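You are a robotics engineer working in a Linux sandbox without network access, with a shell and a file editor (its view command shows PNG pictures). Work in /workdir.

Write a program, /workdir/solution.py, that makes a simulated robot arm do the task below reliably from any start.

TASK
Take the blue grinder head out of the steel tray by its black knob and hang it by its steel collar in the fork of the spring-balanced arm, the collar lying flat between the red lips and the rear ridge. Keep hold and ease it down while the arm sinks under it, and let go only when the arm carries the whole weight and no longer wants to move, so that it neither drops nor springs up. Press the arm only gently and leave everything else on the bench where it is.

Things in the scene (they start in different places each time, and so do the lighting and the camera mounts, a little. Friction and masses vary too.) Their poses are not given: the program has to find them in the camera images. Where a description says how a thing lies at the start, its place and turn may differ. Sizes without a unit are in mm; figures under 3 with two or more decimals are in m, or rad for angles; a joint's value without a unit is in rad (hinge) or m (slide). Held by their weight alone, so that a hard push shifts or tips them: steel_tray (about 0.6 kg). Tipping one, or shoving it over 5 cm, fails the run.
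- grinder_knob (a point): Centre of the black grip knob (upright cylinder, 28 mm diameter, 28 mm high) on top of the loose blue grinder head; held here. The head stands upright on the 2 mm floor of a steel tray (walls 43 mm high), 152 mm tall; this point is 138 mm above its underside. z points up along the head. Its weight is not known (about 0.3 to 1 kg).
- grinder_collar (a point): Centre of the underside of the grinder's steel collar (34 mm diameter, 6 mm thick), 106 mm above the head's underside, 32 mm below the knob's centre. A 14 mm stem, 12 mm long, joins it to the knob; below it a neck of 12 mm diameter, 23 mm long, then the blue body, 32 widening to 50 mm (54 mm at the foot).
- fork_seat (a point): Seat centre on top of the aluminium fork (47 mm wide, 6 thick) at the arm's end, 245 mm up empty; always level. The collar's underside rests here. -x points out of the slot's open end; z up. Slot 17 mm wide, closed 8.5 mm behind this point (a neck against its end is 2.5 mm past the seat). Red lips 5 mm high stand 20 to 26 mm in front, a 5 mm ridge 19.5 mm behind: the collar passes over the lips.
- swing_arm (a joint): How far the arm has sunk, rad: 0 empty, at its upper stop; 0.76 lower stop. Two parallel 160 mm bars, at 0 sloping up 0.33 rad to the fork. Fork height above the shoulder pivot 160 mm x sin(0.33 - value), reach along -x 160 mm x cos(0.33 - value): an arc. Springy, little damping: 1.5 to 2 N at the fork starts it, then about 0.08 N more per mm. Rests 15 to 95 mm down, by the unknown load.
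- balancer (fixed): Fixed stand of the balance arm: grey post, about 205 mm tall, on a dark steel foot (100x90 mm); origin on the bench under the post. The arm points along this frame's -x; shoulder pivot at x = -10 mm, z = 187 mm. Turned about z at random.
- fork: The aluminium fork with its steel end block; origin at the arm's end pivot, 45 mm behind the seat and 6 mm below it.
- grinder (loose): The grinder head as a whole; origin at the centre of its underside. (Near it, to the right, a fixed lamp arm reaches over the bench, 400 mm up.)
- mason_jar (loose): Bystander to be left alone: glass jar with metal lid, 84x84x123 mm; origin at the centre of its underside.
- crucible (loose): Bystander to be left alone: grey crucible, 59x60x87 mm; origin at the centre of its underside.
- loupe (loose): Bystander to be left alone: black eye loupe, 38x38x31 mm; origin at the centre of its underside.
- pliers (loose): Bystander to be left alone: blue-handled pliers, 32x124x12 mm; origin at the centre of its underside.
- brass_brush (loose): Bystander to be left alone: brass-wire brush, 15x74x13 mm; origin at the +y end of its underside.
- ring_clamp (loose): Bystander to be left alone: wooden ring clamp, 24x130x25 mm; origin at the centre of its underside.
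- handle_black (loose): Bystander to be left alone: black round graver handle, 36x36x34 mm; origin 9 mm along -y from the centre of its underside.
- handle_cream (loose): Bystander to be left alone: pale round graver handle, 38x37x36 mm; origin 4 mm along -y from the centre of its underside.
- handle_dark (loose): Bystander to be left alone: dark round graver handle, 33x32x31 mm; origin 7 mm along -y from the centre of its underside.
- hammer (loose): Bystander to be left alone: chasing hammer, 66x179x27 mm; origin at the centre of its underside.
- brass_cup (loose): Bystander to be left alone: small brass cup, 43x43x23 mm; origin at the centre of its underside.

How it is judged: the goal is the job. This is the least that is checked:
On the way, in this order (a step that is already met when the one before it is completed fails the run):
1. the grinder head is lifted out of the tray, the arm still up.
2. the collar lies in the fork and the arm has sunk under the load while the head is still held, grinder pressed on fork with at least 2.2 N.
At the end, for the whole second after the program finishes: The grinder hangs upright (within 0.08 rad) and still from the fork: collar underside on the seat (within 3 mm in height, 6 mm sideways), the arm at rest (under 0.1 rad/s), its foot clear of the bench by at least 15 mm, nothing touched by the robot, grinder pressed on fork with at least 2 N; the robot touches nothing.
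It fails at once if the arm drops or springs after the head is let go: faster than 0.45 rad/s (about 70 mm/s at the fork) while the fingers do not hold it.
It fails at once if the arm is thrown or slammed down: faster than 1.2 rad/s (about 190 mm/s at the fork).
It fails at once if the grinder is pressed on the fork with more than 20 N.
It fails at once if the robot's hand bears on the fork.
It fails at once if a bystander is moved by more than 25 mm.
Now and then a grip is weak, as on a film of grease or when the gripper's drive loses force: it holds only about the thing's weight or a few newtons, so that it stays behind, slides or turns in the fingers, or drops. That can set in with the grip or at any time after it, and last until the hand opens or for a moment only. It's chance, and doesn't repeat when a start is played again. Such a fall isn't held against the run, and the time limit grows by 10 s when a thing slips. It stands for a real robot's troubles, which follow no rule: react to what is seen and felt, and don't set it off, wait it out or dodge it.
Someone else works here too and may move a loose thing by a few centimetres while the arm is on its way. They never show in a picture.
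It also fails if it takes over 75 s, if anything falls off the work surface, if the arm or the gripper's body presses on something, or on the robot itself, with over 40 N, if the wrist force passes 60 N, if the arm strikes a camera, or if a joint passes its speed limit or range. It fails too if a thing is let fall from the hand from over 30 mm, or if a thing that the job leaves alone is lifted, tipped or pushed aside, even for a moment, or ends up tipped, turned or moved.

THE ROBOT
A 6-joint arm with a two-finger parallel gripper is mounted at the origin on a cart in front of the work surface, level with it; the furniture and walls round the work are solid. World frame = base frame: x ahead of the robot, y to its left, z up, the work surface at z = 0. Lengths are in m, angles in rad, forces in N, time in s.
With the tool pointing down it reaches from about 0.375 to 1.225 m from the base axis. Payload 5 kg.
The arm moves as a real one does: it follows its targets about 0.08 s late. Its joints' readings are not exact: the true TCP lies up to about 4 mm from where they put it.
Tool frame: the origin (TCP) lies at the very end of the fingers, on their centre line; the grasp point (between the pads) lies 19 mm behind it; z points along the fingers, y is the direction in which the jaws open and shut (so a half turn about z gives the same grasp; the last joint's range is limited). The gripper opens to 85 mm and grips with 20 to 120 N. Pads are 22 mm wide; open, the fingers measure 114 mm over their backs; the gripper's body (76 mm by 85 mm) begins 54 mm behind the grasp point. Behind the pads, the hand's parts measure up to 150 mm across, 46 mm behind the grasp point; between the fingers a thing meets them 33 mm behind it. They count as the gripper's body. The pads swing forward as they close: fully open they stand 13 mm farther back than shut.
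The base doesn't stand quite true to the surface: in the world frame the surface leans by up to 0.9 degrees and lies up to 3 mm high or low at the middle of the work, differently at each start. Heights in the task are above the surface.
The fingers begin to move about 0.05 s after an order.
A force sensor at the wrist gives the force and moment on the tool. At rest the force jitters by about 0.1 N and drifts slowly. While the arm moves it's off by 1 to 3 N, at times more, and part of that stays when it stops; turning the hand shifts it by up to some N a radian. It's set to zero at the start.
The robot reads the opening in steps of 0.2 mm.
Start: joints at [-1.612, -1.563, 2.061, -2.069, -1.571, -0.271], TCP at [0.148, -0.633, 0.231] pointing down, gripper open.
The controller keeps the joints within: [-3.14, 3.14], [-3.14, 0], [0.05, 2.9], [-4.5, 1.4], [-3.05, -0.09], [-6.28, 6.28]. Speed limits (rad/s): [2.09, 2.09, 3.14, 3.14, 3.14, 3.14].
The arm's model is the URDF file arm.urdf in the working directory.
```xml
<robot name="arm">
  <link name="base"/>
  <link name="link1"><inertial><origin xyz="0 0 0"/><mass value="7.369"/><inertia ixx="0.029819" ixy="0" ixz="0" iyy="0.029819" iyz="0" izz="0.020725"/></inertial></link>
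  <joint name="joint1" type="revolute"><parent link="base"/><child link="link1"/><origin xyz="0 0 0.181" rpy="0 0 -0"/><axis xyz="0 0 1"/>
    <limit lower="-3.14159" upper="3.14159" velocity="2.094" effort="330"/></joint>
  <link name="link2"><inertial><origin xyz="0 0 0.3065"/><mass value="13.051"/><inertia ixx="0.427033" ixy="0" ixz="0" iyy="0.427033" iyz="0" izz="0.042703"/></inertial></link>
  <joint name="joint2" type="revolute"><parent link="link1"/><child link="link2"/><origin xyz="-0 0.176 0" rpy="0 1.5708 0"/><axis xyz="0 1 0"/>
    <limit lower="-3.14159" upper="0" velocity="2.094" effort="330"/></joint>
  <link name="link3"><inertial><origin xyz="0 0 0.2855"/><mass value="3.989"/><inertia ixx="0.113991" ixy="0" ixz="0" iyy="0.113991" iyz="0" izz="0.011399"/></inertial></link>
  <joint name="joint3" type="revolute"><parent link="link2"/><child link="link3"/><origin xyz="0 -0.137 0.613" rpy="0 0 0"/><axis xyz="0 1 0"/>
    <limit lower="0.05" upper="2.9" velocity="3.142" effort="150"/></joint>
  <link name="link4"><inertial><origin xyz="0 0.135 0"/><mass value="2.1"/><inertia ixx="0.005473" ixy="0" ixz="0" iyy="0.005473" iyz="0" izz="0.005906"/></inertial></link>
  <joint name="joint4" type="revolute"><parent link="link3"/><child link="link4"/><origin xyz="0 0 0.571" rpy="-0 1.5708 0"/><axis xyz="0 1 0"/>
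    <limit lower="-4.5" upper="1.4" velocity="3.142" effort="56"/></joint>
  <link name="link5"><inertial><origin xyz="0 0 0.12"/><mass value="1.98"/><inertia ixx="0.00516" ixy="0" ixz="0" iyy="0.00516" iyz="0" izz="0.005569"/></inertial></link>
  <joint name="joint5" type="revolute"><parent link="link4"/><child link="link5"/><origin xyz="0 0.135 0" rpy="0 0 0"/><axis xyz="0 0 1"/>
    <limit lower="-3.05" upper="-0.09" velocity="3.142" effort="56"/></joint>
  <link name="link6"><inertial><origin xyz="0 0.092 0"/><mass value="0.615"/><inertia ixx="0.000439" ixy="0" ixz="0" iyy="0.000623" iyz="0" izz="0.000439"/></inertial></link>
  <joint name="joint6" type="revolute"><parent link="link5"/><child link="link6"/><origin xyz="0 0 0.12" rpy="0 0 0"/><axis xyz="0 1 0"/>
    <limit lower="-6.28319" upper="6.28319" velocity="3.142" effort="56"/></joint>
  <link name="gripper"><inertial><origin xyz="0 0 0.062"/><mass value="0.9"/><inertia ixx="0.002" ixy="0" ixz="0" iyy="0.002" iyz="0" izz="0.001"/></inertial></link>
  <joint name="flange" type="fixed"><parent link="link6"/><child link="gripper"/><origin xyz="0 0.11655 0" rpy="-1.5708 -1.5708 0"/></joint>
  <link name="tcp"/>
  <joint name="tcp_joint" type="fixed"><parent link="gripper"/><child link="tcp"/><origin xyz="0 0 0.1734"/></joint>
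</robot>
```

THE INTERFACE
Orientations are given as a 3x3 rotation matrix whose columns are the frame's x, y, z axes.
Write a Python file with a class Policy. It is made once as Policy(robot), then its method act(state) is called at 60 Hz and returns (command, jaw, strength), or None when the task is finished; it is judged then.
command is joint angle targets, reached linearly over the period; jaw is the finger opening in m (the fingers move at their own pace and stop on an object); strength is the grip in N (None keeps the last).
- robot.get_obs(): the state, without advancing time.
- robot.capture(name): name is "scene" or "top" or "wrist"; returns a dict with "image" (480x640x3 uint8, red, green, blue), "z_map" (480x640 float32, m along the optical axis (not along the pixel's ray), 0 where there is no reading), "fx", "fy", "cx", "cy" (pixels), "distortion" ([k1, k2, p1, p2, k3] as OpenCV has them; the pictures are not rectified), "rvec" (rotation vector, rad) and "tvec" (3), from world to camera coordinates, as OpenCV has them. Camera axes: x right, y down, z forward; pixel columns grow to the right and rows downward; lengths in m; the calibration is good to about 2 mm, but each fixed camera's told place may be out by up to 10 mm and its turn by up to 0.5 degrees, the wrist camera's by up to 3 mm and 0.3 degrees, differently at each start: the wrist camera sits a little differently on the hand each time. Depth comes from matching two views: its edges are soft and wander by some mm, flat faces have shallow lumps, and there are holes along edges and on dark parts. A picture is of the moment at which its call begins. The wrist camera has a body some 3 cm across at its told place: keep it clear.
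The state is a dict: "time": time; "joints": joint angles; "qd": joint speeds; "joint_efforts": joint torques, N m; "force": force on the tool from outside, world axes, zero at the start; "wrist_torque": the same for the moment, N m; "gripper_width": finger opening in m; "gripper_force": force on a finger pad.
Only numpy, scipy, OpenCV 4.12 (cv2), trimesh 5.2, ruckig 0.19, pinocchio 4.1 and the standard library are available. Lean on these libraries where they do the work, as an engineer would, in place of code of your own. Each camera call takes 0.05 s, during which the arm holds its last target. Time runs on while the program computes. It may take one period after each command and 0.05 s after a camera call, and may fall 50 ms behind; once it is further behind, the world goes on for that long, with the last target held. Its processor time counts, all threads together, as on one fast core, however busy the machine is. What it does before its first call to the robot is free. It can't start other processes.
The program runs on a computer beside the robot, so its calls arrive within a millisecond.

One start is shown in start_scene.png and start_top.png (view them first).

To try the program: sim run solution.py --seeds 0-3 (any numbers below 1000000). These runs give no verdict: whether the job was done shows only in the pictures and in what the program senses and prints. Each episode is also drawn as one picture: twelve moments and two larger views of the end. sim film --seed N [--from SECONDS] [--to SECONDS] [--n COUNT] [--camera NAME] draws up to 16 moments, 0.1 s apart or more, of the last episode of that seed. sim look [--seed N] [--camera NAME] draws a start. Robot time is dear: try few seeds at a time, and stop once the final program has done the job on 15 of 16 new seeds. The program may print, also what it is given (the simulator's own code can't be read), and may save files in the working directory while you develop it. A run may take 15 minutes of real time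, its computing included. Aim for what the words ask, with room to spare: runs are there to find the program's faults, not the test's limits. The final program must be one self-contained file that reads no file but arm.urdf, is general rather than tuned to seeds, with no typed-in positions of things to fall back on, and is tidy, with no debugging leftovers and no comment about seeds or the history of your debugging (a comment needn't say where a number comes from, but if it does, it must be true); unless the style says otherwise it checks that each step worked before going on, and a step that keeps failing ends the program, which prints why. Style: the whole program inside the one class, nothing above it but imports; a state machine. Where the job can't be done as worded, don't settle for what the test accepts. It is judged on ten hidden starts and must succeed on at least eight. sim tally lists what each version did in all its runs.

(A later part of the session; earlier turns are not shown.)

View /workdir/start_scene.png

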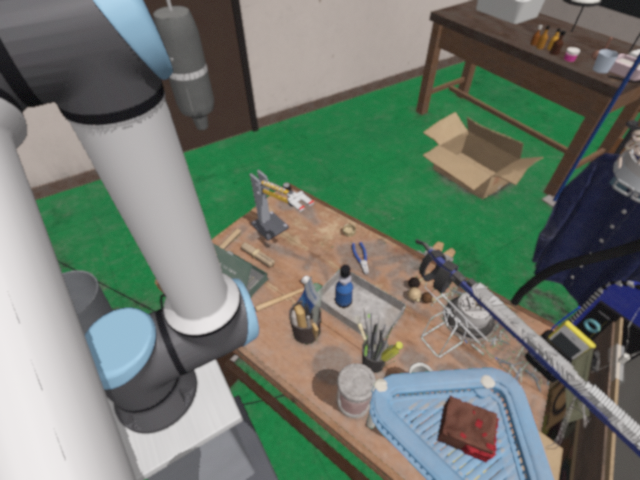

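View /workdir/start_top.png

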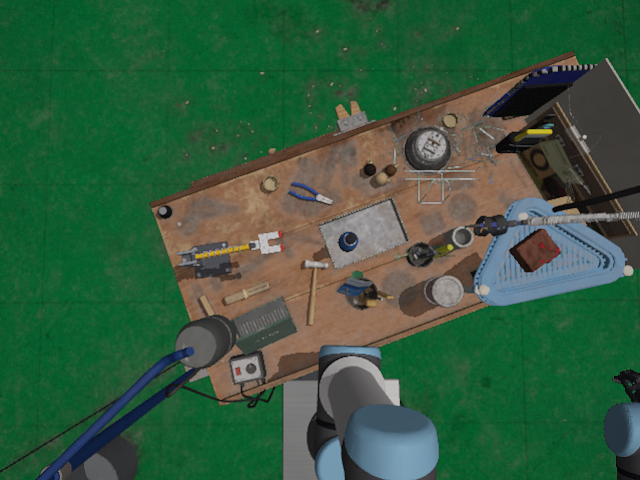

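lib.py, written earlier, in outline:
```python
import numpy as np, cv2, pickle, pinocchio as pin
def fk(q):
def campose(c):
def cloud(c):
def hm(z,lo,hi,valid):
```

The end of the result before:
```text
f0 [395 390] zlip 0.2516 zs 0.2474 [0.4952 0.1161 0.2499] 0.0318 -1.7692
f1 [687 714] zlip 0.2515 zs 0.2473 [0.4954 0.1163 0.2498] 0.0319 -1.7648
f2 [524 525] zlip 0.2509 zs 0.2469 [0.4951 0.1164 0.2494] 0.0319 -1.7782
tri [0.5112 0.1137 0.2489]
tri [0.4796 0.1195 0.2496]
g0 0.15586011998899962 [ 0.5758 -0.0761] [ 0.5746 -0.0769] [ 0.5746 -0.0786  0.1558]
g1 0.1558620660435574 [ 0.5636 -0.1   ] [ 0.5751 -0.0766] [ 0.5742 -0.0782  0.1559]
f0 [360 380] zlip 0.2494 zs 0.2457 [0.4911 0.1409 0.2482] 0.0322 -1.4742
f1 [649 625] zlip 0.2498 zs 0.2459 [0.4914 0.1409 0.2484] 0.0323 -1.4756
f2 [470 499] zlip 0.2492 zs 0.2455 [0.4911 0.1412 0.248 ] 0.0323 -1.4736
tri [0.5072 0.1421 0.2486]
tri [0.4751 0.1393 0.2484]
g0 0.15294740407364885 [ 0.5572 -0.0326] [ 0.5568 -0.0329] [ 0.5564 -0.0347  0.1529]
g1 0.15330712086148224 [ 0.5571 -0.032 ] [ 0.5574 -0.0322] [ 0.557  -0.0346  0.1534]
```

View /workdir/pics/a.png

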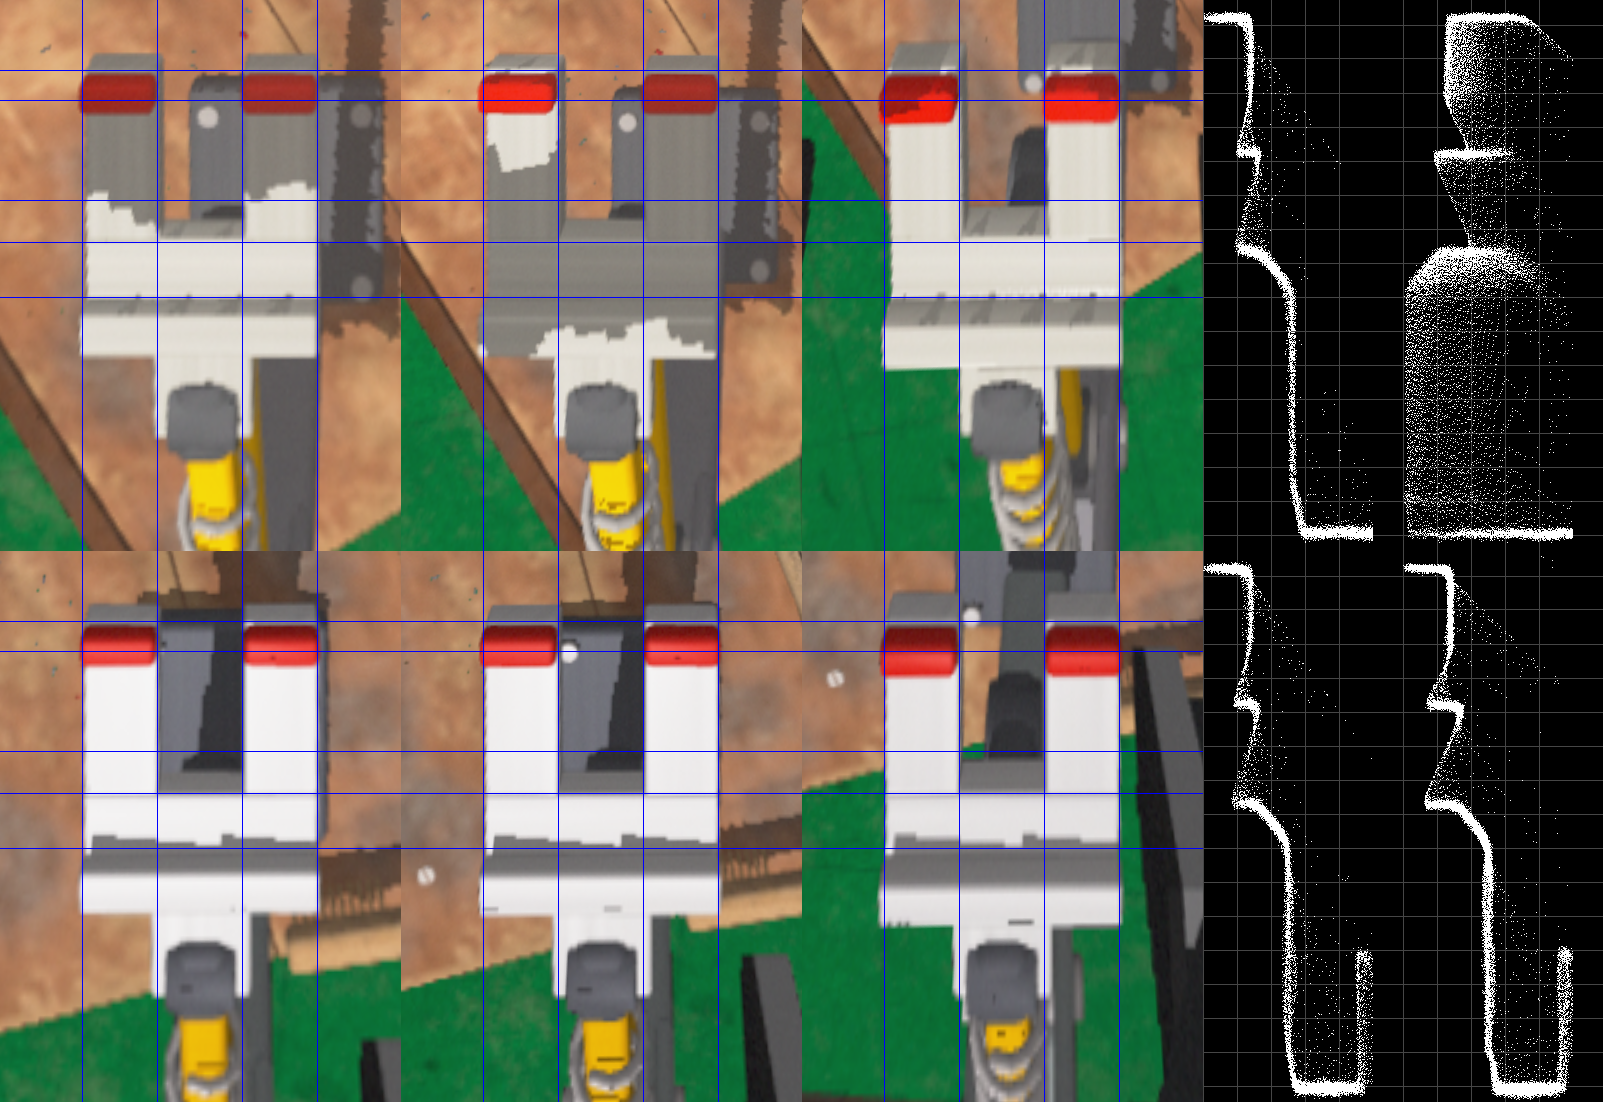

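```bash
cd /workdir; cat > solution.py <<'E'
import itertools
from collections import Counter, deque

import cv2
import numpy as np
import pinocchio as pin
import ruckig
from scipy.interpolate import BPoly
from scipy.ndimage import map_coordinates
from scipy.optimize import least_squares
from scipy.spatial import cKDTree


class Policy:
    """Hangs the grinder head in the fork of the balance arm.

    A state machine: each state is a generator that yields once per control period and returns
    the name of the next state.

        survey -> measure_fork -> find_head -> reach -> grip -> carry -> insert -> ease_down
               -> balance -> release -> inspect

    The hand leans away from the balancer, which keeps the wrist clear of what hangs over the
    bench and shows the wrist camera the collar and the lips together. The wrist sensor guards
    the moves; weighing is done at rest from the joint efforts, which keep their zero better.
    Hand poses are those of the grasp point, with the tool's axes.
    """

    class Halt(Exception):
        """The job cannot go on; the message says why."""

    DT = 1 / 60
    MAX_TRIES = 5
    Z = np.array([0.0, 0.0, 1.0])

    # Hand.
    GRASP_TO_TCP = 0.019
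    OPEN = 0.056
    GRIP_FORCE = 80.0
    LEANS = (0.3, 0.4, 0.5)
    HOVER = 0.06

    # Grinder head: heights above its underside, and its outline as (radius, height).
    KNOB_H, COLLAR_H, KNOB_WIDTH = 0.138, 0.106, 0.028
    OUTLINE = ((0, .152), (.0125, .152), (.014, .1505), (.014, .124), (.007, .124), (.007, .112),
               (.017, .112), (.017, .106), (.006, .106), (.006, .083), (.016, .083), (.0215, .078),
               (.025, .071), (.025, .008), (.027, .008), (.027, 0), (0, 0))

    # Balancer.
    SEAT_H, LIP_AHEAD, LIP_SPACING = 0.245, 0.0227, 0.032
    BAR, BAR_SLOPE, SPRING, MAX_SINK = 0.160, 0.33, 80.0, 0.112
    PASS_H = 0.011      # collar over the seat: above the lips, with the body still under the fork
    STANDOFF = 0.045    # where the neck waits in front of the seat

    # Arm capsules: joint, two ends in its frame, radius. The upper arm's is padded because thin
    # cords do not show in the depth pictures.
    CAPSULES = ((2, (0, 0, .2), (0, 0, .613), .14), (3, (0, .14, 0), (0, 0, 0), .12),
                (3, (0, 0, .2), (0, 0, .571), .045), (4, (0, -.03, 0), (0, .135, 0), .05),
                (5, (0, 0, -.03), (0, 0, .13), .05), (6, (0, -.01, 0), (0, .11, 0), .05))

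    def __init__(self, robot):
        self.robot = robot
        self.model = pin.buildModelFromUrdf("arm.urdf")
        self.data = self.model.createData()
        self.tcp = self.model.getFrameId("tcp")
        self.to_tcp = pin.SE3(np.eye(3), self.GRASP_TO_TCP * self.Z)
        self.arm_balls = [(j, np.linspace(a, b, 6), r) for j, a, b, r in self.CAPSULES]
        self.outline_field = self.make_outline_field()
        self.pixel_rays = {}
        self.history = deque(maxlen=8)
        self.tare_rows, self.tare_efforts = [], []
        self.up, self.bench_z = self.Z, 0.0
        self.jaw = self.OPEN
        self.head = None        # (underside centre, axis) of the grinder, as last seen
        self.in_hand = None     # the same in the hand's frame, while it is held
        self.machine = self.run()

    def act(self, state):
        self.obs = state
        self.history.append(state)
        try:
            next(self.machine)
        except StopIteration:
            return None
        return self.q, self.jaw, self.GRIP_FORCE

    def run(self):
        self.q = np.array(self.obs["joints"])
        self.pose = self.hand_at(self.q)
        state, tries = "survey", Counter()
        try:
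            while state != "done":
                tries[state] += 1
                if tries[state] > self.MAX_TRIES:
                    raise self.Halt("this step keeps failing")
                state = yield from getattr(self, state)()
        except self.Halt as why:
            self.say(f"STOPPED in {state}: {why}")

    def say(self, text):
        print(f"{self.obs['time']:5.1f} s  {text}")

    # ------------------------------------------------------------------ states

    def survey(self):
        """Finds the fork, the head and the obstacles from afar, and swings over to the fork."""
        yield from self.wait(0.15)
        self.tare()
        top, scene = self.capture("top"), self.capture("scene")
        fork, head = self.spot_fork(top), self.spot_head(top)
        if fork is None or head is None:
            self.say("the fork or the head is not in the top picture")
            return "survey"
        self.seat, self.out = fork
        self.head = (head, self.Z)
        wrist = self.robot.capture("wrist")
        self.camera_in_hand = self.pose.actInv(self.camera_pose(wrist)[1])
        self.far_points = np.vstack([self.obstacle_points(view, 0.04) for view in (top, scene)])
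        self.near_points = np.empty((0, 3))
        self.update_obstacles()

        def lean_cost(lean):
            self.lean = lean
            return self.crowding([self.fork_view()]) + 0.02 * lean
        self.lean = min(self.LEANS, key=lean_cost)
        goal = self.fork_view()
        turn = [np.arctan2(p.translation[1], p.translation[0]) for p in (self.pose, goal)]

        def via(share, radius, height):
            angle = turn[0] + share * (turn[1] - turn[0])
            return np.array([radius * np.cos(angle), radius * np.sin(angle), height])
        routes = [[self.pose.translation + 0.12 * self.Z, via(0.4, r1, z), via(0.65, r2, z + 0.03),
                   goal.translation + 0.1 * self.Z + 0.08 * self.out]
                  for r1 in (0.5, 0.6, 0.7) for r2 in (0.25, 0.33, 0.41) for z in (0.36, 0.43)]
        if not (yield from self.move(goal, 0.35, self.best_route(goal, routes), limit=15.0)):
            raise self.Halt("the hand met something on the way to the fork")
        return "measure_fork"

    def measure_fork(self):
        """Measures the empty fork with the hand turned as it will be for hanging."""
        yield from self.settle()
        view = self.capture("wrist")
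        fork = self.locate_fork(view, self.seat, 0.035)
        if fork is None or fork[1] @ self.out < 0.97:
            self.say("the lips are not where the top picture put them")
            yield from self.move(self.shifted(0.015 * (self.Z + self.out)), 0.1)
            return "measure_fork"
        self.fit_bench(view)
        self.seat = fork[0]
        self.out = self.unit(fork[1] - self.up * (fork[1] @ self.up))
        self.add_obstacles(view)
        self.say(f"fork seat at {self.seat.round(4)}")
        return "find_head"

    def find_head(self):
        """Looks for the head from high enough to see it though it has been moved."""
        base, axis = self.head
        over = np.array([base[0], base[1], self.bench_z + 0.29])
        views = [self.leaning(over, heading, self.lean) for heading in self.headings()]
        goal = min(views, key=lambda pose: self.crowding([pose]) + self.turn_cost(pose))
        yield from self.travel(goal)
        yield from self.settle()
        view = self.capture("wrist")
        head = self.search_head(view)
        if head is None:
            raise self.Halt("the head is nowhere to be seen")
        self.head = head
        self.add_obstacles(view)
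        if head[1] @ self.up < 0.98:
            raise self.Halt("the head has fallen over")
        return "reach"

    def reach(self):
        """Brings the open fingers round the knob, looking again on the way in."""
        def grasp(heading):
            base, axis = self.head
            return self.leaning(base + (self.KNOB_H + 0.001) * axis, heading, self.lean)

        def cost(heading):
            pose = grasp(heading)
            lifted = self.shifted(0.06 * self.up, pose)
            return self.crowding([self.backed(self.HOVER, pose), pose, lifted]) + self.turn_cost(pose)
        heading = min(self.headings(), key=cost)
        yield from self.travel(self.backed(self.HOVER, grasp(heading)))
        for gap in (0.03, 0.0, None):
            yield from self.settle()
            head = self.fit_head(self.capture("wrist"), self.head)
            if head is None or np.linalg.norm(head[0] - self.head[0]) > 0.008:
                self.say("the head has moved")
                yield from self.move(self.backed(self.HOVER, grasp(heading)), 0.1)
                return "find_head"
            self.head = (head[0] + self.KNOB_H * (head[1] - self.up), self.up)
            if gap is not None and not (yield from self.move(self.backed(gap, grasp(heading)), 0.08, limit=4.0)):
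                self.say("the fingers met something")
                yield from self.move(self.backed(self.HOVER), 0.1)
                return "find_head"
        return "grip"

    def grip(self):
        """Closes on the knob, lifts the head just off the floor and weighs it."""
        self.in_hand = (self.pose.actInv(self.head[0]), self.pose.rotation.T @ self.head[1])
        self.home = self.head[0]
        yield from self.move_jaw(self.KNOB_WIDTH - 0.002, 0.05)
        self.jaw = 0.0
        yield from self.wait(0.3)
        if not self.knob_in_fingers():
            self.say(f"the fingers closed to {self.obs['gripper_width'] * 1e3:.1f} mm, not on the knob")
            return "let_go"
        yield from self.move(self.shifted(0.008 * self.up), 0.04)
        yield from self.settle()
        self.weight = -self.load() @ self.up
        if self.weight < 2.0 or not self.check_hold(0.003):
            self.say("the head did not come up with the hand")
            return "set_down"
        self.say(f"holding the head, {self.weight:.2f} N")
        return "carry"

    def carry(self):
        """Takes the head over the tray's wall to just in front of the slot."""
        goal = self.hang_pose(self.STANDOFF * self.out + self.PASS_H * self.up)
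        side = np.cross(self.up, self.out)
        start = self.pose.translation
        routes = []
        for ahead, aside, rise in itertools.product((0.0, 0.03, 0.07), (0.0, -0.07, 0.07), (0.09, 0.14)):
            via = goal.translation + ahead * self.out + aside * side
            routes.append([start + rise * self.Z, via - 0.02 * self.Z, via])
        yield from self.move(goal, 0.15, self.best_route(goal, routes), limit=6.0)
        yield from self.settle()
        if not self.check_hold(0.008):
            return "set_down"
        return "insert"

    def insert(self):
        """Slides the neck into the slot and checks the collar against the lips."""
        yield from self.move(self.hang_pose(self.STANDOFF * self.out + self.PASS_H * self.up), 0.05)
        if not (yield from self.move(self.hang_pose(self.PASS_H * self.up), 0.04, limit=3.0)):
            self.say("the head caught on the fork")
            return "withdraw"
        yield from self.settle()
        view = self.capture("wrist")
        fork = self.locate_fork(view, self.seat, 0.01)
        if not self.check_hold(0.012, view) or fork is None:
            return "withdraw"
        self.say(f"collar from seat {((self.collar() - fork[0]) * 1e3).round(1)} mm; fork {((fork[0]-self.seat)*1e3).round(1)}")
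        self.seat = fork[0]
        self.force_zero = self.wrist_force() - self.load()
        return "ease_down"

    def withdraw(self):
        """Backs the neck out of the slot."""
        along = (self.collar() - self.seat) @ self.out
        yield from self.move(self.shifted((self.STANDOFF - along) * self.out), 0.04, limit=6.0)
        yield from self.settle()
        return "insert" if self.check_hold(0.012) else "set_down"

    def ease_down(self):
        """Lays the collar on the seat and follows the arm's arc until little weight is left."""
        yield from self.move(self.hang_pose(0.003 * self.up), 0.03, limit=4.0)
        self.seated = self.hang_pose(np.zeros(3))
        self.sink, self.yielded = -0.003, np.zeros(3)
        speed = 0.0
        while True:
            force = self.wrist_force() - self.force_zero
            borne = -force @ self.up
            if not self.knob_in_fingers():
                self.say("the knob has slid out of the fingers")
                return "release"
            if borne < 0.5:
                return "balance"
            if self.sink > self.MAX_SINK:
                raise self.Halt("the arm does not take the weight")
            wanted = 0.008 if self.sink < 0.002 else min(0.03, 1.2 * borne / self.SPRING)
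            speed += np.clip(wanted - speed, -0.06 * self.DT, 0.06 * self.DT)
            self.sink += speed * self.DT
            self.yielded += 0.0004 * self.DT * self.level(force)
            self.command(self.shifted(self.arc(self.sink) + self.yielded, self.seated))
            yield

    def balance(self):
        """Trims the height until the hand neither carries the head nor presses on it."""
        for _ in range(10):
            yield from self.settle()
            force = self.load()
            drive = force @ (self.arc(self.sink + 0.0005) - self.arc(self.sink - 0.0005)) / 0.001
            self.say(f"sink {self.sink*1e3:.1f} F {force.round(2)} drive {drive:.2f} wrist {(self.wrist_force()-self.force_zero).round(2)} y {(self.yielded*1e3).round(2)}")
            if abs(drive) < 0.05 and np.linalg.norm(self.level(force)) < 0.5:
                break
            self.sink += np.clip(0.9 * drive / self.SPRING, -0.01, 0.01)
            self.yielded += 0.00008 * self.level(force)
            yield from self.move(self.shifted(self.arc(self.sink) + self.yielded, self.seated), 0.015, limit=6.0)
        if abs(drive) > 0.15:
            raise self.Halt(f"the arm does not come to balance ({drive:.2f} N left)")
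        fault = self.seating_fault(self.capture("wrist"))
        if fault:
            raise self.Halt(fault)
        return "release"

    def release(self):
        """Opens the fingers and draws them clear."""
        self.jaw = self.obs["gripper_width"]
        yield from self.move_jaw(self.KNOB_WIDTH + 0.003, 0.01)
        yield from self.move_jaw(self.OPEN, 0.06)
        yield from self.wait(0.2)
        self.in_hand = None
        yield from self.move(self.backed(0.045), 0.08)
        return "inspect"

    def inspect(self):
        """Confirms that the head hangs in the fork and has stayed where it was let go."""
        let_go_at = self.head[0]
        yield from self.settle()
        fault = self.seating_fault(self.capture("wrist"))
        if fault:
            raise self.Halt(fault)
        self.say(f"DONE: the head hangs; it moved {np.linalg.norm(self.head[0] - let_go_at) * 1e3:.1f} mm on release")
        return "done"

    def set_down(self):
        """Stands a badly held head back where it was taken from."""
        if self.knob_in_fingers():
            base = self.pose.act(self.in_hand[0])
            if np.linalg.norm(self.level(base - self.home)) > 0.01:
                goal = self.shifted(self.home - base + 0.01 * self.up)
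                yield from self.move(goal, 0.15, [self.pose.translation + 0.03 * self.out, goal.translation + 0.12 * self.Z], limit=6.0)
            base = self.pose.act(self.in_hand[0])
            yield from self.move(self.shifted(self.home - base), 0.02, limit=self.weight + 2.0)
        return "let_go"

    def let_go(self):
        """Opens the hand and backs off, to start the grasp afresh."""
        self.jaw = self.obs["gripper_width"]
        yield from self.move_jaw(self.OPEN, 0.08)
        yield from self.wait(0.2)
        self.in_hand = None
        yield from self.move(self.backed(0.04), 0.1)
        return "find_head"

    # ------------------------------------------------------------------ geometry of the job

    @staticmethod
    def unit(vector):
        return vector / np.linalg.norm(vector)

    def level(self, vector):
        return vector - self.up * (vector @ self.up)

    def leaning(self, point, heading, lean):
        """Hand pose at a point, leaning towards a heading, with the camera on that side."""
        heading = self.unit(self.level(heading))
        z = -np.sin(lean) * heading - np.cos(lean) * self.up
        x = np.cos(lean) * heading - np.sin(lean) * self.up
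        return pin.SE3(np.column_stack([x, np.cross(z, x), z]), point)

    def headings(self):
        return [pin.exp3(angle * self.up) @ self.out for angle in np.radians(np.arange(-120, 121, 20))]

    def shifted(self, offset, pose=None):
        pose = self.pose if pose is None else pose
        return pin.SE3(pose.rotation, pose.translation + offset)

    def backed(self, distance, pose=None):
        pose = self.pose if pose is None else pose
        return self.shifted(-distance * pose.rotation[:, 2], pose)

    def fork_view(self):
        return self.leaning(self.seat + 0.06 * self.up + 0.015 * self.out, self.out, self.lean)

    def collar(self):
        return self.head[0] + self.COLLAR_H * self.head[1]

    def hang_pose(self, offset):
        """Hand pose that holds the head upright with its collar at this offset from the seat."""
        base, axis = self.in_hand
        rotation = self.leaning(self.seat, self.out, self.lean).rotation
        rotation = pin.Quaternion.FromTwoVectors(rotation @ axis, self.up).matrix() @ rotation
        return pin.SE3(rotation, self.seat + offset - rotation @ (base + self.COLLAR_H * axis))

    def arc(self, sink):
        """How far the seat has moved when the fork has sunk by this much."""
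        height = self.BAR * np.sin(self.BAR_SLOPE) - max(sink, 0.0)
        reach = np.sqrt(self.BAR ** 2 - height ** 2) - self.BAR * np.cos(self.BAR_SLOPE)
        return reach * self.out - sink * self.up

    def knob_in_fingers(self):
        return abs(self.obs["gripper_width"] - self.KNOB_WIDTH) < 0.004

    def check_hold(self, max_slide, view=None):
        """Measures the head in the hand; false if it is gone or has slid too far."""
        if not self.knob_in_fingers():
            self.say("the knob has left the fingers")
            return False
        base, axis = self.in_hand
        head = self.fit_head(view or self.capture("wrist"), (self.pose.act(base), self.pose.rotation @ axis))
        if head is None:
            self.say("the head is not where the hand should hold it")
            return False
        self.head = head
        self.in_hand = (self.pose.actInv(head[0]), self.pose.rotation.T @ head[1])
        slide = (self.pose.translation - head[0]) @ head[1] - self.KNOB_H - 0.001
        self.say(f"slide {slide*1e3:.1f} tilt {np.arccos(head[1]@self.up):.3f} knob {((self.in_hand[0]+self.KNOB_H*self.in_hand[1])*1e3).round(1)} w {self.obs['gripper_width']*1e3:.1f}")
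        if slide > max_slide:
            self.say(f"the knob has slid {slide * 1e3:.0f} mm in the fingers")
        return slide <= max_slide

    def seating_fault(self, view):
        """What is wrong with the way the collar lies in the fork, or None."""
        guess = self.seat + self.arc(self.sink)
        fork = self.locate_fork(view, guess, 0.03)
        if fork is None:
            return "the lips cannot be seen"
        head = self.fit_head(view, (fork[0] - self.COLLAR_H * self.up, self.up))
        if head is None:
            return "the head is not in the fork"
        self.head = head
        offset, tilt = self.collar() - fork[0], np.arccos(min(1.0, head[1] @ self.up))
        aside, above = np.linalg.norm(self.level(offset)), offset @ self.up
        report = (f"collar {aside * 1e3:.1f} mm beside and {above * 1e3:.1f} mm above the seat, "
                  f"tilt {tilt:.3f} rad, fork {(self.seat - fork[0]) @ self.up * 1e3:.1f} mm down")
        self.say(report)
        return "the collar does not lie flat on the seat" if aside > 0.0045 or abs(above) > 0.0025 or tilt > 0.07 else None

    # ------------------------------------------------------------------ motion

    def hand_at(self, q):
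        pin.framesForwardKinematics(self.model, self.data, q)
        return self.data.oMf[self.tcp] * self.to_tcp.inverse()

    def solve(self, pose, q):
        """Joint angles for a hand pose, near q; None if it is out of range."""
        target = pose * self.to_tcp
        for _ in range(25):
            pin.framesForwardKinematics(self.model, self.data, q)
            error = pin.log6(self.data.oMf[self.tcp].actInv(target)).vector
            if np.abs(error).max() < 1e-6:
                inside = (q > self.model.lowerPositionLimit + 0.05) & (q < self.model.upperPositionLimit - 0.05)
                return q if inside.all() else None
            step = np.linalg.solve(pin.computeFrameJacobian(self.model, self.data, q, self.tcp), error)
            q = q + step / max(1.0, 2.0 * np.abs(step).max())
        return None

    def command(self, pose):
        q = self.solve(pose, self.q)
        if q is None:
            raise self.Halt("the pose is out of reach")
        self.q, self.pose = q, pose

    def curve(self, goal, route=()):
        """Bezier path to a pose: its length, and the pose as a function of the share travelled."""
        start = self.pose
        turn = pin.log3(goal.rotation @ start.rotation.T)
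        bezier = BPoly(np.array([start.translation, *route, goal.translation])[:, None], [0, 1])
        u = np.linspace(0, 1, 400)
        steps = np.hypot(np.linalg.norm(np.diff(bezier(u), axis=0), axis=1), 0.2 * np.linalg.norm(turn) * u[1])
        travelled = np.r_[0, np.cumsum(steps + 1e-9)]

        def pose_at(share):
            at = np.interp(share * travelled[-1], travelled, u)
            return pin.SE3(pin.exp3(at * turn) @ start.rotation, bezier(at))
        return travelled[-1], pose_at

    def move(self, goal, speed, route=(), limit=10.0):
        """Moves smoothly to a pose; stops short, returning false, if the force changes by limit."""
        length, pose_at = self.curve(goal, route)
        task = ruckig.InputParameter(1)
        task.current_position, task.target_position = [0.0], [length]
        task.max_velocity, task.max_acceleration, task.max_jerk = [speed], [3 * speed], [25 * speed]
        profile = ruckig.Trajectory(1)
        ruckig.Ruckig(1).calculate(task, profile)
        before = self.wrist_force()
        for t in np.arange(self.DT, profile.duration + self.DT, self.DT):
            self.command(pose_at(profile.at_time(min(t, profile.duration))[0][0] / length))
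            yield
            if np.linalg.norm(self.wrist_force(3) - before) > limit:
                return False
        return True

    def travel(self, goal):
        """Moves the empty hand to a pose by the clearest of a few routes."""
        start, end = self.pose.translation, goal.translation
        away = -self.pose.rotation[:, 2], -goal.rotation[:, 2]
        routes = [[start + a * away[0] + c * self.out, end + b * away[1] + c * self.out]
                  for a, b, c in itertools.product((0.0, 0.07), (0.0, 0.07, 0.14), (0.0, 0.06))]
        if not (yield from self.move(goal, 0.22, self.best_route(goal, routes))):
            raise self.Halt("the hand met something on its way")

    def move_jaw(self, width, speed):
        steps = int(abs(width - self.jaw) / speed / self.DT) + 2
        for self.jaw in np.linspace(self.jaw, width, steps):
            yield

    def wait(self, seconds):
        for _ in range(round(seconds / self.DT)):
            yield

    def settle(self):
        """Lets the arm come to rest; with the hand empty, this also tares the scale."""
        yield from self.wait(0.42)
        if self.in_hand is None:
            self.tare()

    # ------------------------------------------------------------------ clearance

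    def robot_balls(self, q):
        """Balls (x, y, z, radius) that cover the arm, the hand and what it holds."""
        hand = self.hand_at(q)
        balls = [np.c_[ends @ self.data.oMi[j].rotation.T + self.data.oMi[j].translation, np.full(len(ends), r)]
                 for j, ends, r in self.arm_balls]
        half = (self.OPEN if self.in_hand is None else self.KNOB_WIDTH) / 2
        local = [(0, 0, -0.09, 0.043), (0, 0, -0.125, 0.045), (0, 0, -0.16, 0.045), (*self.camera_in_hand, 0.026)]
        for side in (-1, 1):
            local += [(0, side * (half + 0.006), 0.008, 0.012), (0, side * (half + 0.008), -0.015, 0.014),
                      (0, side * (half + 0.014), -0.046, 0.021), (0, side * 0.04, -0.07, 0.022)]
        if self.in_hand is not None:
            base, axis = self.in_hand
            local += [(*(base + h * axis), r) for h, r in ((0.018, 0.029), (0.04, 0.026), (0.06, 0.025), (0.115, 0.017))]
        local = np.array(local)
        local[:, :3] = local[:, :3] @ hand.rotation.T + hand.translation
        return np.vstack([*balls, local])

    def crowding(self, poses):
        """Cost that grows steeply as the robot, in these poses, comes near an obstacle."""
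        q, balls = self.q, []
        for pose in poses:
            q = self.solve(pose, q)
            if q is None:
                return np.inf
            balls.append(self.robot_balls(q))
        balls = np.vstack(balls)
        gaps = self.obstacles.query(balls[:, :3], distance_upper_bound=0.2)[0] - balls[:, 3]
        self.last_gap = gaps.min()
        return np.exp(-gaps.reshape(len(poses), -1).min(axis=1) / 0.012).mean()

    def turn_cost(self, pose):
        hanging = self.leaning(self.seat, self.out, self.lean)
        return 0.03 * np.linalg.norm(pin.log3(pose.rotation @ hanging.rotation.T))

    def best_route(self, goal, routes):
        def cost(route):
            length, pose_at = self.curve(goal, route)
            return self.crowding([pose_at(s) for s in np.linspace(0.08, 0.96, 14)]) + 0.1 * length
        best = min(routes, key=cost)
        self.say(f"route cost {cost(best):.3f} gap {self.last_gap:.3f}")
        return best

    def obstacle_points(self, view, roughness):
        """Points of a view, without the robot, the bench top and the smear along depth edges."""
        depth, kernel = view["z_map"], np.ones((3, 3), np.uint8)
        nearest = cv2.erode(np.where(depth > 0, depth, np.float32(9)), kernel)
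        points = view["points"][(depth > 0) & (cv2.dilate(depth, kernel) - nearest < roughness)]
        reach = np.hypot(points[:, 0], points[:, 1])
        points = points[(points[:, 2] > 0.025) & (points[:, 2] < 1.0) & (reach > 0.32) & (reach < 0.95)]
        cells = np.floor(points / 0.006).astype(np.int64) @ [1, 1000, 1000000]
        _, first = np.unique(cells, return_index=True)
        points = points[first]
        for ball in self.robot_balls(self.q)[2 * 6:]:
            points = points[np.linalg.norm(points - ball[:3], axis=1) > ball[3] + min(0.03, roughness * 1.5)]
        return points[cKDTree(points).query(points, k=[5])[0][:, 0] < 0.014]

    def add_obstacles(self, view):
        points = self.obstacle_points(view, 0.008)
        self.near_points = np.vstack([self.near_points, points])
        self.update_obstacles()

    def update_obstacles(self):
        """Merges what the cameras saw, less the head, with the known shape of the balancer."""
        side = np.cross(self.up, self.out)
        fork = [self.seat + a * self.out + b * side
                for a in np.linspace(-0.026, 0.026, 9) for b in np.linspace(-0.0235, 0.0235, 9)]
        pivot = self.seat - 0.045 * self.out - 0.006 * self.up
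        shoulder = pivot - self.BAR * (np.cos(self.BAR_SLOPE) * self.out + np.sin(self.BAR_SLOPE) * self.up)
        balancer = np.vstack([fork, np.linspace(pivot, shoulder, 20) + 0.01 * self.up])
        far = self.far_points[cKDTree(balancer).query(self.far_points, distance_upper_bound=0.04)[0] > 0.04]
        base, axis = self.head
        head = cKDTree(base + np.linspace(0.0, 0.15, 16)[:, None] * axis)
        self.far_points = far[head.query(far, distance_upper_bound=0.05)[0] > 0.05]
        self.near_points = self.near_points[head.query(self.near_points, distance_upper_bound=0.034)[0] > 0.034]
        self.obstacles = cKDTree(np.vstack([self.far_points, self.near_points, balancer]))

    # ------------------------------------------------------------------ force

    def recent(self, key, count=8):
        return np.mean([state[key] for state in list(self.history)[-count:]], axis=0)

    def wrist_force(self, count=8):
        return self.recent("force", count)

    def effort_model(self):
        """At rest: the efforts that the URDF does not explain, and how they would depend on the
        base's tilt, on the hand's mass and its moments, and on the joints' offsets."""
        q, rest = self.recent("joints"), np.zeros(6)
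        upright, tilts = self.model.gravity.linear.copy(), []
        for direction in np.eye(3)[:2]:
            self.model.gravity.linear = 9.81 * direction
            tilts.append(pin.computeGeneralizedGravity(self.model, self.data, q).copy())
        self.model.gravity.linear = upright
        hand = pin.computeJointTorqueRegressor(self.model, self.data, q, rest, rest)[:, 50:54].copy()
        offsets = pin.computeGeneralizedGravityDerivatives(self.model, self.data, q)[:, 1:5].copy()
        excess = self.recent("joint_efforts") - pin.computeGeneralizedGravity(self.model, self.data, q)
        return excess, np.column_stack([*tilts, hand, offsets])

    def tare(self):
        excess, rows = self.effort_model()
        self.tare_efforts.append(excess)
        self.tare_rows.append(rows)

    def load(self):
        """Force on the hand from outside, from the joint efforts at rest."""
        rows, efforts = np.vstack(self.tare_rows), np.concatenate(self.tare_efforts)
        errors = np.linalg.solve(rows.T @ rows + 0.05 * np.eye(rows.shape[1]), rows.T @ efforts)
        excess, here = self.effort_model()
        jacobian = pin.computeFrameJacobian(self.model, self.data, self.q, self.tcp, pin.LOCAL_WORLD_ALIGNED)
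        return -np.linalg.solve(jacobian.T, excess - here @ errors)[:3]

    # ------------------------------------------------------------------ vision

    @staticmethod
    def camera_pose(view):
        rotation = cv2.Rodrigues(np.asarray(view["rvec"], float))[0].T
        return rotation, -rotation @ np.asarray(view["tvec"], float)

    @staticmethod
    def undistort(view, pixels):
        matrix = np.array([[view["fx"], 0, view["cx"]], [0, view["fy"], view["cy"]], [0, 0, 1]])
        flat = cv2.undistortPoints(np.asarray(pixels, float).reshape(-1, 1, 2), matrix, np.asarray(view["distortion"], float))
        return np.c_[flat[:, 0], np.ones(len(flat))]

    def capture(self, name):
        """A picture, with each pixel's point in the world and masks of its strong colours."""
        view = dict(self.robot.capture(name))
        if name not in self.pixel_rays:
            pixels = np.dstack(np.meshgrid(np.arange(640), np.arange(480)))
            self.pixel_rays[name] = self.undistort(view, pixels).astype(np.float32).reshape(480, 640, 3)
        rotation, origin = self.camera_pose(view)
        view["points"] = cv2.transform(self.pixel_rays[name] * view["z_map"][..., None], np.c_[rotation, origin])
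        r, g, b = cv2.split(view["image"].astype(np.float32))
        view["red"] = r - np.maximum(g, b) > 0.42 * (r + 20)
        view["yellow"] = np.minimum(r, g) - b > 0.45 * (np.maximum(r, g) + 20)
        view["blue"] = (b - r > 0.4 * (b + 20)) & (b > 1.15 * g)
        return view

    def at_height(self, view, pixels, height):
        """Where the rays of these pixels cross a level plane."""
        rotation, origin = self.camera_pose(view)
        rays = self.undistort(view, pixels) @ rotation.T
        return origin + rays * ((height - origin[2]) / rays[:, 2:])

    def spot_fork(self, top):
        """Rough seat and slot direction: a pair of red lips with the yellow bars behind them."""
        _, _, stats, centres = cv2.connectedComponentsWithStats(top["red"].astype(np.uint8))
        small = stats[:, cv2.CC_STAT_AREA] < 60
        if small.sum() < 2 or not top["yellow"].any():
            return None
        reds = self.at_height(top, centres[small], self.SEAT_H)
        yellow = self.at_height(top, np.argwhere(top["yellow"])[:, ::-1], self.SEAT_H - 0.02)
        best, most = None, 30
        for i, j in cKDTree(reds).query_pairs(self.LIP_SPACING + 0.008):
            across, middle = reds[i] - reds[j], (reds[i] + reds[j]) / 2
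            if np.linalg.norm(across) < self.LIP_SPACING - 0.008:
                continue
            for sign in (-1, 1):
                out = sign * self.unit(np.cross(across, self.Z))
                behind, aside = (middle - yellow) @ out, (middle - yellow) @ self.unit(across)
                bars = yellow[(behind > 0.06) & (behind < 0.23) & (np.abs(aside) < 0.25 * behind)]
                if len(bars) > most:
                    along = np.r_[np.linalg.svd(bars[:, :2] - bars[:, :2].mean(axis=0), full_matrices=False)[2][0], 0]
                    along *= np.sign(along @ out)
                    if along @ out > 0.95:
                        best, most = (middle - self.LIP_AHEAD * along, along), len(bars)
        return best

    def spot_head(self, top):
        """Rough place of the standing head: a blue ring of its size round something tall."""
        scale = top["fx"] / (self.camera_pose(top)[1][2] - 0.06)
        radius = np.hypot(*np.mgrid[-20:21, -20:21]) / scale
        ring, beyond = (radius > 0.014) & (radius < 0.026), (radius > 0.031) & (radius < 0.045)
        score = cv2.filter2D(top["blue"].astype(np.float32), -1, ring / ring.sum() - 2.0 * beyond / beyond.sum())
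        height = cv2.dilate(np.where(top["z_map"] > 0, top["points"][..., 2], np.float32(0)), np.ones((9, 9), np.uint8))
        score[(height < 0.04) | (height > 0.28)] = 0
        _, best, _, pixel = cv2.minMaxLoc(score)
        return self.at_height(top, pixel, 0.06)[0] * [1, 1, 0] if best > 0.2 else None

    def fit_bench(self, view):
        points = view["points"][::6, ::6][view["z_map"][::6, ::6] > 0].astype(float)
        points = points[np.abs(points[:, 2]) < 0.015]
        if len(points) > 500:
            terms = np.c_[points[:, :2] - self.head[0][:2], np.ones(len(points))]
            plane = least_squares(lambda p: terms @ p - points[:, 2], np.zeros(3), loss="cauchy", f_scale=0.001).x
            self.up, self.bench_z = self.unit(np.r_[-plane[:2], 1.0]), plane[2]

    def locate_fork(self, view, guess, tolerance):
        """Seat and slot direction from the lips' outlines and the depth of their tops."""
        count, labels, stats, centres = cv2.connectedComponentsWithStats(view["red"].astype(np.uint8))
        lips = []
        for i in np.flatnonzero(stats[1:, cv2.CC_STAT_AREA] > 120) + 1:
            points = view["points"][(labels == i) & (view["z_map"] > 0)]
            if len(points) > 20:
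                point = np.median(points, axis=0)
                if np.linalg.norm(point - guess - self.LIP_AHEAD * self.out) < 0.017 + tolerance:
                    lips.append((stats[i, cv2.CC_STAT_AREA], centres[i], point[2]))
        if len(lips) < 2:
            return None
        lips = sorted(lips, key=lambda lip: -lip[0])[:2]
        middle_z = np.mean([lip[2] for lip in lips]) - 0.0014
        left, right = self.at_height(view, [lip[1] for lip in lips], middle_z)
        if abs(np.linalg.norm(left - right) - self.LIP_SPACING) > 0.002:
            return None
        out = self.unit(np.cross(left - right, self.up))
        out *= np.sign(out @ self.out)
        return (left + right) / 2 - self.LIP_AHEAD * out - 0.0025 * self.up, out

    def make_outline_field(self):
        """Signed distance to the head's outline over (radius, height + 0.05), in 0.25 mm cells."""
        inside = np.zeros((1000, 800), np.uint8)
        half = np.array(self.OUTLINE)
        whole = np.vstack([half, half[::-1] * [-1, 1]]) + [0.1, 0.05]
        cv2.fillPoly(inside, [np.round(whole / 0.00025).astype(np.int32)], 1)
        field = cv2.distanceTransform(1 - inside, cv2.DIST_L2, 0) - cv2.distanceTransform(inside, cv2.DIST_L2, 0)
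        return (field[:, 400:].T + 0.5) * 0.00025

    def head_distance(self, points, base, axis):
        """Signed distance of points from the head's surface, and their heights along it."""
        height = (points - base) @ axis
        radius = np.linalg.norm(points - base - height[:, None] * axis, axis=1)
        cells = np.array([radius, height + 0.05]) / 0.00025
        return map_coordinates(self.outline_field, cells, order=1, mode="nearest", output=float), height

    def fit_head(self, view, guess):
        """Fits the head's shape to the depth points near a guess; None if it does not fit."""
        valid = view["z_map"][::3, ::3] > 0
        points, blue = view["points"][::3, ::3][valid].astype(float), view["blue"][::3, ::3][valid]
        local = (points - self.pose.translation) @ self.pose.rotation
        fingers = (np.abs(local[:, 0]) < 0.022) & (local[:, 2] < 0.024) & (np.abs(local[:, 1]) > self.obs["gripper_width"] / 2 - 0.005)
        near = ~fingers & (np.linalg.norm(points - guess[0] - 0.08 * guess[1], axis=1) < 0.11)
        points, blue = points[near], blue[near]
        base, axis = guess
        for margin, scale in ((0.018, 0.004), (0.006, 0.0015), (0.003, 0.0007)):
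            distance, height = self.head_distance(points, base, axis)
            chosen = points[(distance < margin) & (blue | (height > 0.109))]
            if len(chosen) < 80:
                return None
            chosen = chosen[::len(chosen) // 600 + 1]
            across = np.linalg.svd(axis[None])[2][1:]

            def placed(x, collar=base + self.COLLAR_H * axis, axis=axis, across=across):
                turned = self.unit(axis + 10 * x[3:] @ across)
                return collar + x[:3] - self.COLLAR_H * turned, turned
            fit = least_squares(lambda x: self.head_distance(chosen, *placed(x))[0], np.zeros(5),
                                loss="cauchy", f_scale=scale, x_scale=0.005, max_nfev=12, ftol=1e-3)
            base, axis = placed(fit.x)
        distance, height = self.head_distance(points, base, axis)
        on = np.abs(distance) < 0.0015
        body = blue & (distance < 0.015)
        good = (on & (height > 0.124)).sum() > 25 and (on & body).sum() > max(60, 0.6 * body.sum())
        return (base, axis) if good else None

    def search_head(self, view):
        """Finds the head anywhere in a wrist picture, standing or lying."""
        mask = cv2.morphologyEx(view["blue"].astype(np.uint8), cv2.MORPH_CLOSE, np.ones((7, 7), np.uint8))
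        _, labels, stats, _ = cv2.connectedComponentsWithStats(mask)
        origin = self.camera_pose(view)[1]
        for i in np.argsort(-stats[1:, cv2.CC_STAT_AREA])[:4] + 1:
            points = view["points"][(labels == i) & (view["z_map"] > 0)]
            if len(points) < 400:
                continue
            surface = np.median(points, axis=0)
            centre = surface + 0.018 * self.unit(self.level(surface - origin))
            head = self.fit_head(view, (np.r_[centre[:2], self.bench_z + 0.002], self.up))
            if head is not None:
                return head
        return None
E
cat > devtail.py <<'E'

import pickle
Base=Policy
class Policy(Base):
    def __init__(s,r):
        super().__init__(r);s._log=[];s._caps=[];s._n=0
    def capture(s,name):
        v=super().capture(name)
        if not s._caps: s._id=int(abs(v['tvec'][0])*1e6);print('id',s._id)
        s._caps.append(dict({k:x for k,x in v.items() if k not in('points','red','blue','yellow')},name=name,t=s.obs['time'],pose=s.pose.homogeneous.copy(),q=s.q.copy(),w=s.obs['gripper_width']))
        return v
    def _dump(s):
        pickle.dump((s._log,s._caps),open(f'/workdir/data/r{s._id}.pkl','wb'))
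    def act(s,st):
        try: c=super().act(st)
        except Exception:
            s._dump();raise
        s._log.append(dict(st,p=s.pose.translation.copy(),qc=s.q.copy(),jaw=s.jaw))
        if c is None: s._dump()
        return c
E
cat > off.py <<'E'
from lib import *
import solution,time,sys
class R:
    def __init__(s,d):s.d=d
    def capture(s,n):return s.d[n]
for k in range(4):
    d=pickle.load(open(f'data/p{k}.pkl','rb'));P=solution.Policy(R(d));t=time.time()
    for i in range(12): P.act(d['st'])
    print(time.time()-t,P.seat,P.out,P.head,P.lean,P.obstacles.n)
for f in ('e84849','e93314'):
    L,C=pickle.load(open(f'data/{f}.pkl','rb'));C['wrist']=d['wrist'];P=solution.Policy(R(C))
    for i in range(12): P.act(L[0])
    for k in ('f0','f1','f2'):
        C['wrist']=C[k];v=P.capture('wrist');P.fit_bench(v);print(P.locate_fork(v,P.seat,.035),P.up,P.bench_z)
    for k in ('g0','g1'):
        C['wrist']=C[k];P.pose=P.hand_at(C[k]['q']);t=time.time();v=P.capture('wrist');t1=time.time();h=P.search_head(v);print(h,h[0]+.138*h[1],t1-t,time.time()-t1)
E
python3 off.py
```

```text
  0.0 s  route cost 0.142 gap 0.018
0.49137043952941895 [0.5005 0.1618 0.245 ] [ 0.1047 -0.9945  0.    ] (array([ 0.5686, -0.0325,  0.    ]), array([0., 0., 1.])) 0.3 24828
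  0.0 s  route cost 0.122 gap 0.025
0.42240238189697266 [0.4937 0.1472 0.245 ] [-0.1941 -0.981  -0.    ] (array([ 0.565 , -0.0652,  0.    ]), array([0., 0., 1.])) 0.3 23808
  0.0 s  route cost 0.293 gap 0.000
0.4325861930847168 [0.6665 0.0576 0.245 ] [ 0.2669 -0.9637  0.    ] (array([ 0.5345, -0.0144,  0.    ]), array([0., 0., 1.])) 0.3 22364
  0.0 s  route cost 0.133 gap 0.018
0.440157413482666 [0.5186 0.0464 0.245 ] [-0.2759 -0.9612  0.    ] (array([ 0.5278, -0.0315,  0.    ]), array([0., 0., 1.])) 0.3 25510
  0.0 s  route cost 0.123 gap 0.022
(array([0.4996, 0.1382, 0.2474]), array([-0.1966, -0.9805,  0.0072])) [0.0083 0.0057 0.9999] 0.0037192417795863164
(array([0.4997, 0.1384, 0.2474]), array([-0.1935, -0.9811,  0.0065])) [0.008  0.0051 1.    ] 0.0036266547575507587
(array([0.4997, 0.1387, 0.2467]), array([-0.2031, -0.9791,  0.0072])) [0.0085 0.0056 0.9999] 0.0034108967284895257
(array([ 0.5745, -0.0769,  0.0039]), array([0.01  , 0.0068, 0.9999])) [ 0.5758 -0.076   0.1419] 0.003701925277709961 0.020205974578857422
(array([ 0.574 , -0.0761,  0.0039]), array([0.0147, 0.0001, 0.9999])) [ 0.5761 -0.0761  0.1419] 0.0036153793334960938 0.020688533782958984
  0.0 s  route cost 0.135 gap 0.019
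(array([0.4889, 0.1637, 0.2455]), array([ 0.0957, -0.9954, -0.0049])) [-0.0015 -0.0051  1.    ] -0.001174174424835593
(array([0.4892, 0.1635, 0.246 ]), array([ 0.0948, -0.9955, -0.0047])) [-0.002  -0.0049  1.    ] -0.0008555494895592037
(array([0.4889, 0.1643, 0.2453]), array([ 0.097 , -0.9953, -0.0048])) [-0.0016 -0.0049  1.    ] -0.0011803478547482533
(array([ 0.5569, -0.032 ,  0.001 ]), array([ 0.0016, -0.0032,  1.    ])) [ 0.5571 -0.0325  0.139 ] 0.003387451171875 0.017996549606323242
(array([ 0.5579, -0.0312,  0.0012]), array([-0.0067, -0.0065,  1.    ])) [ 0.5569 -0.0321  0.1392] 0.003493070602416992 0.01996588706970215
```

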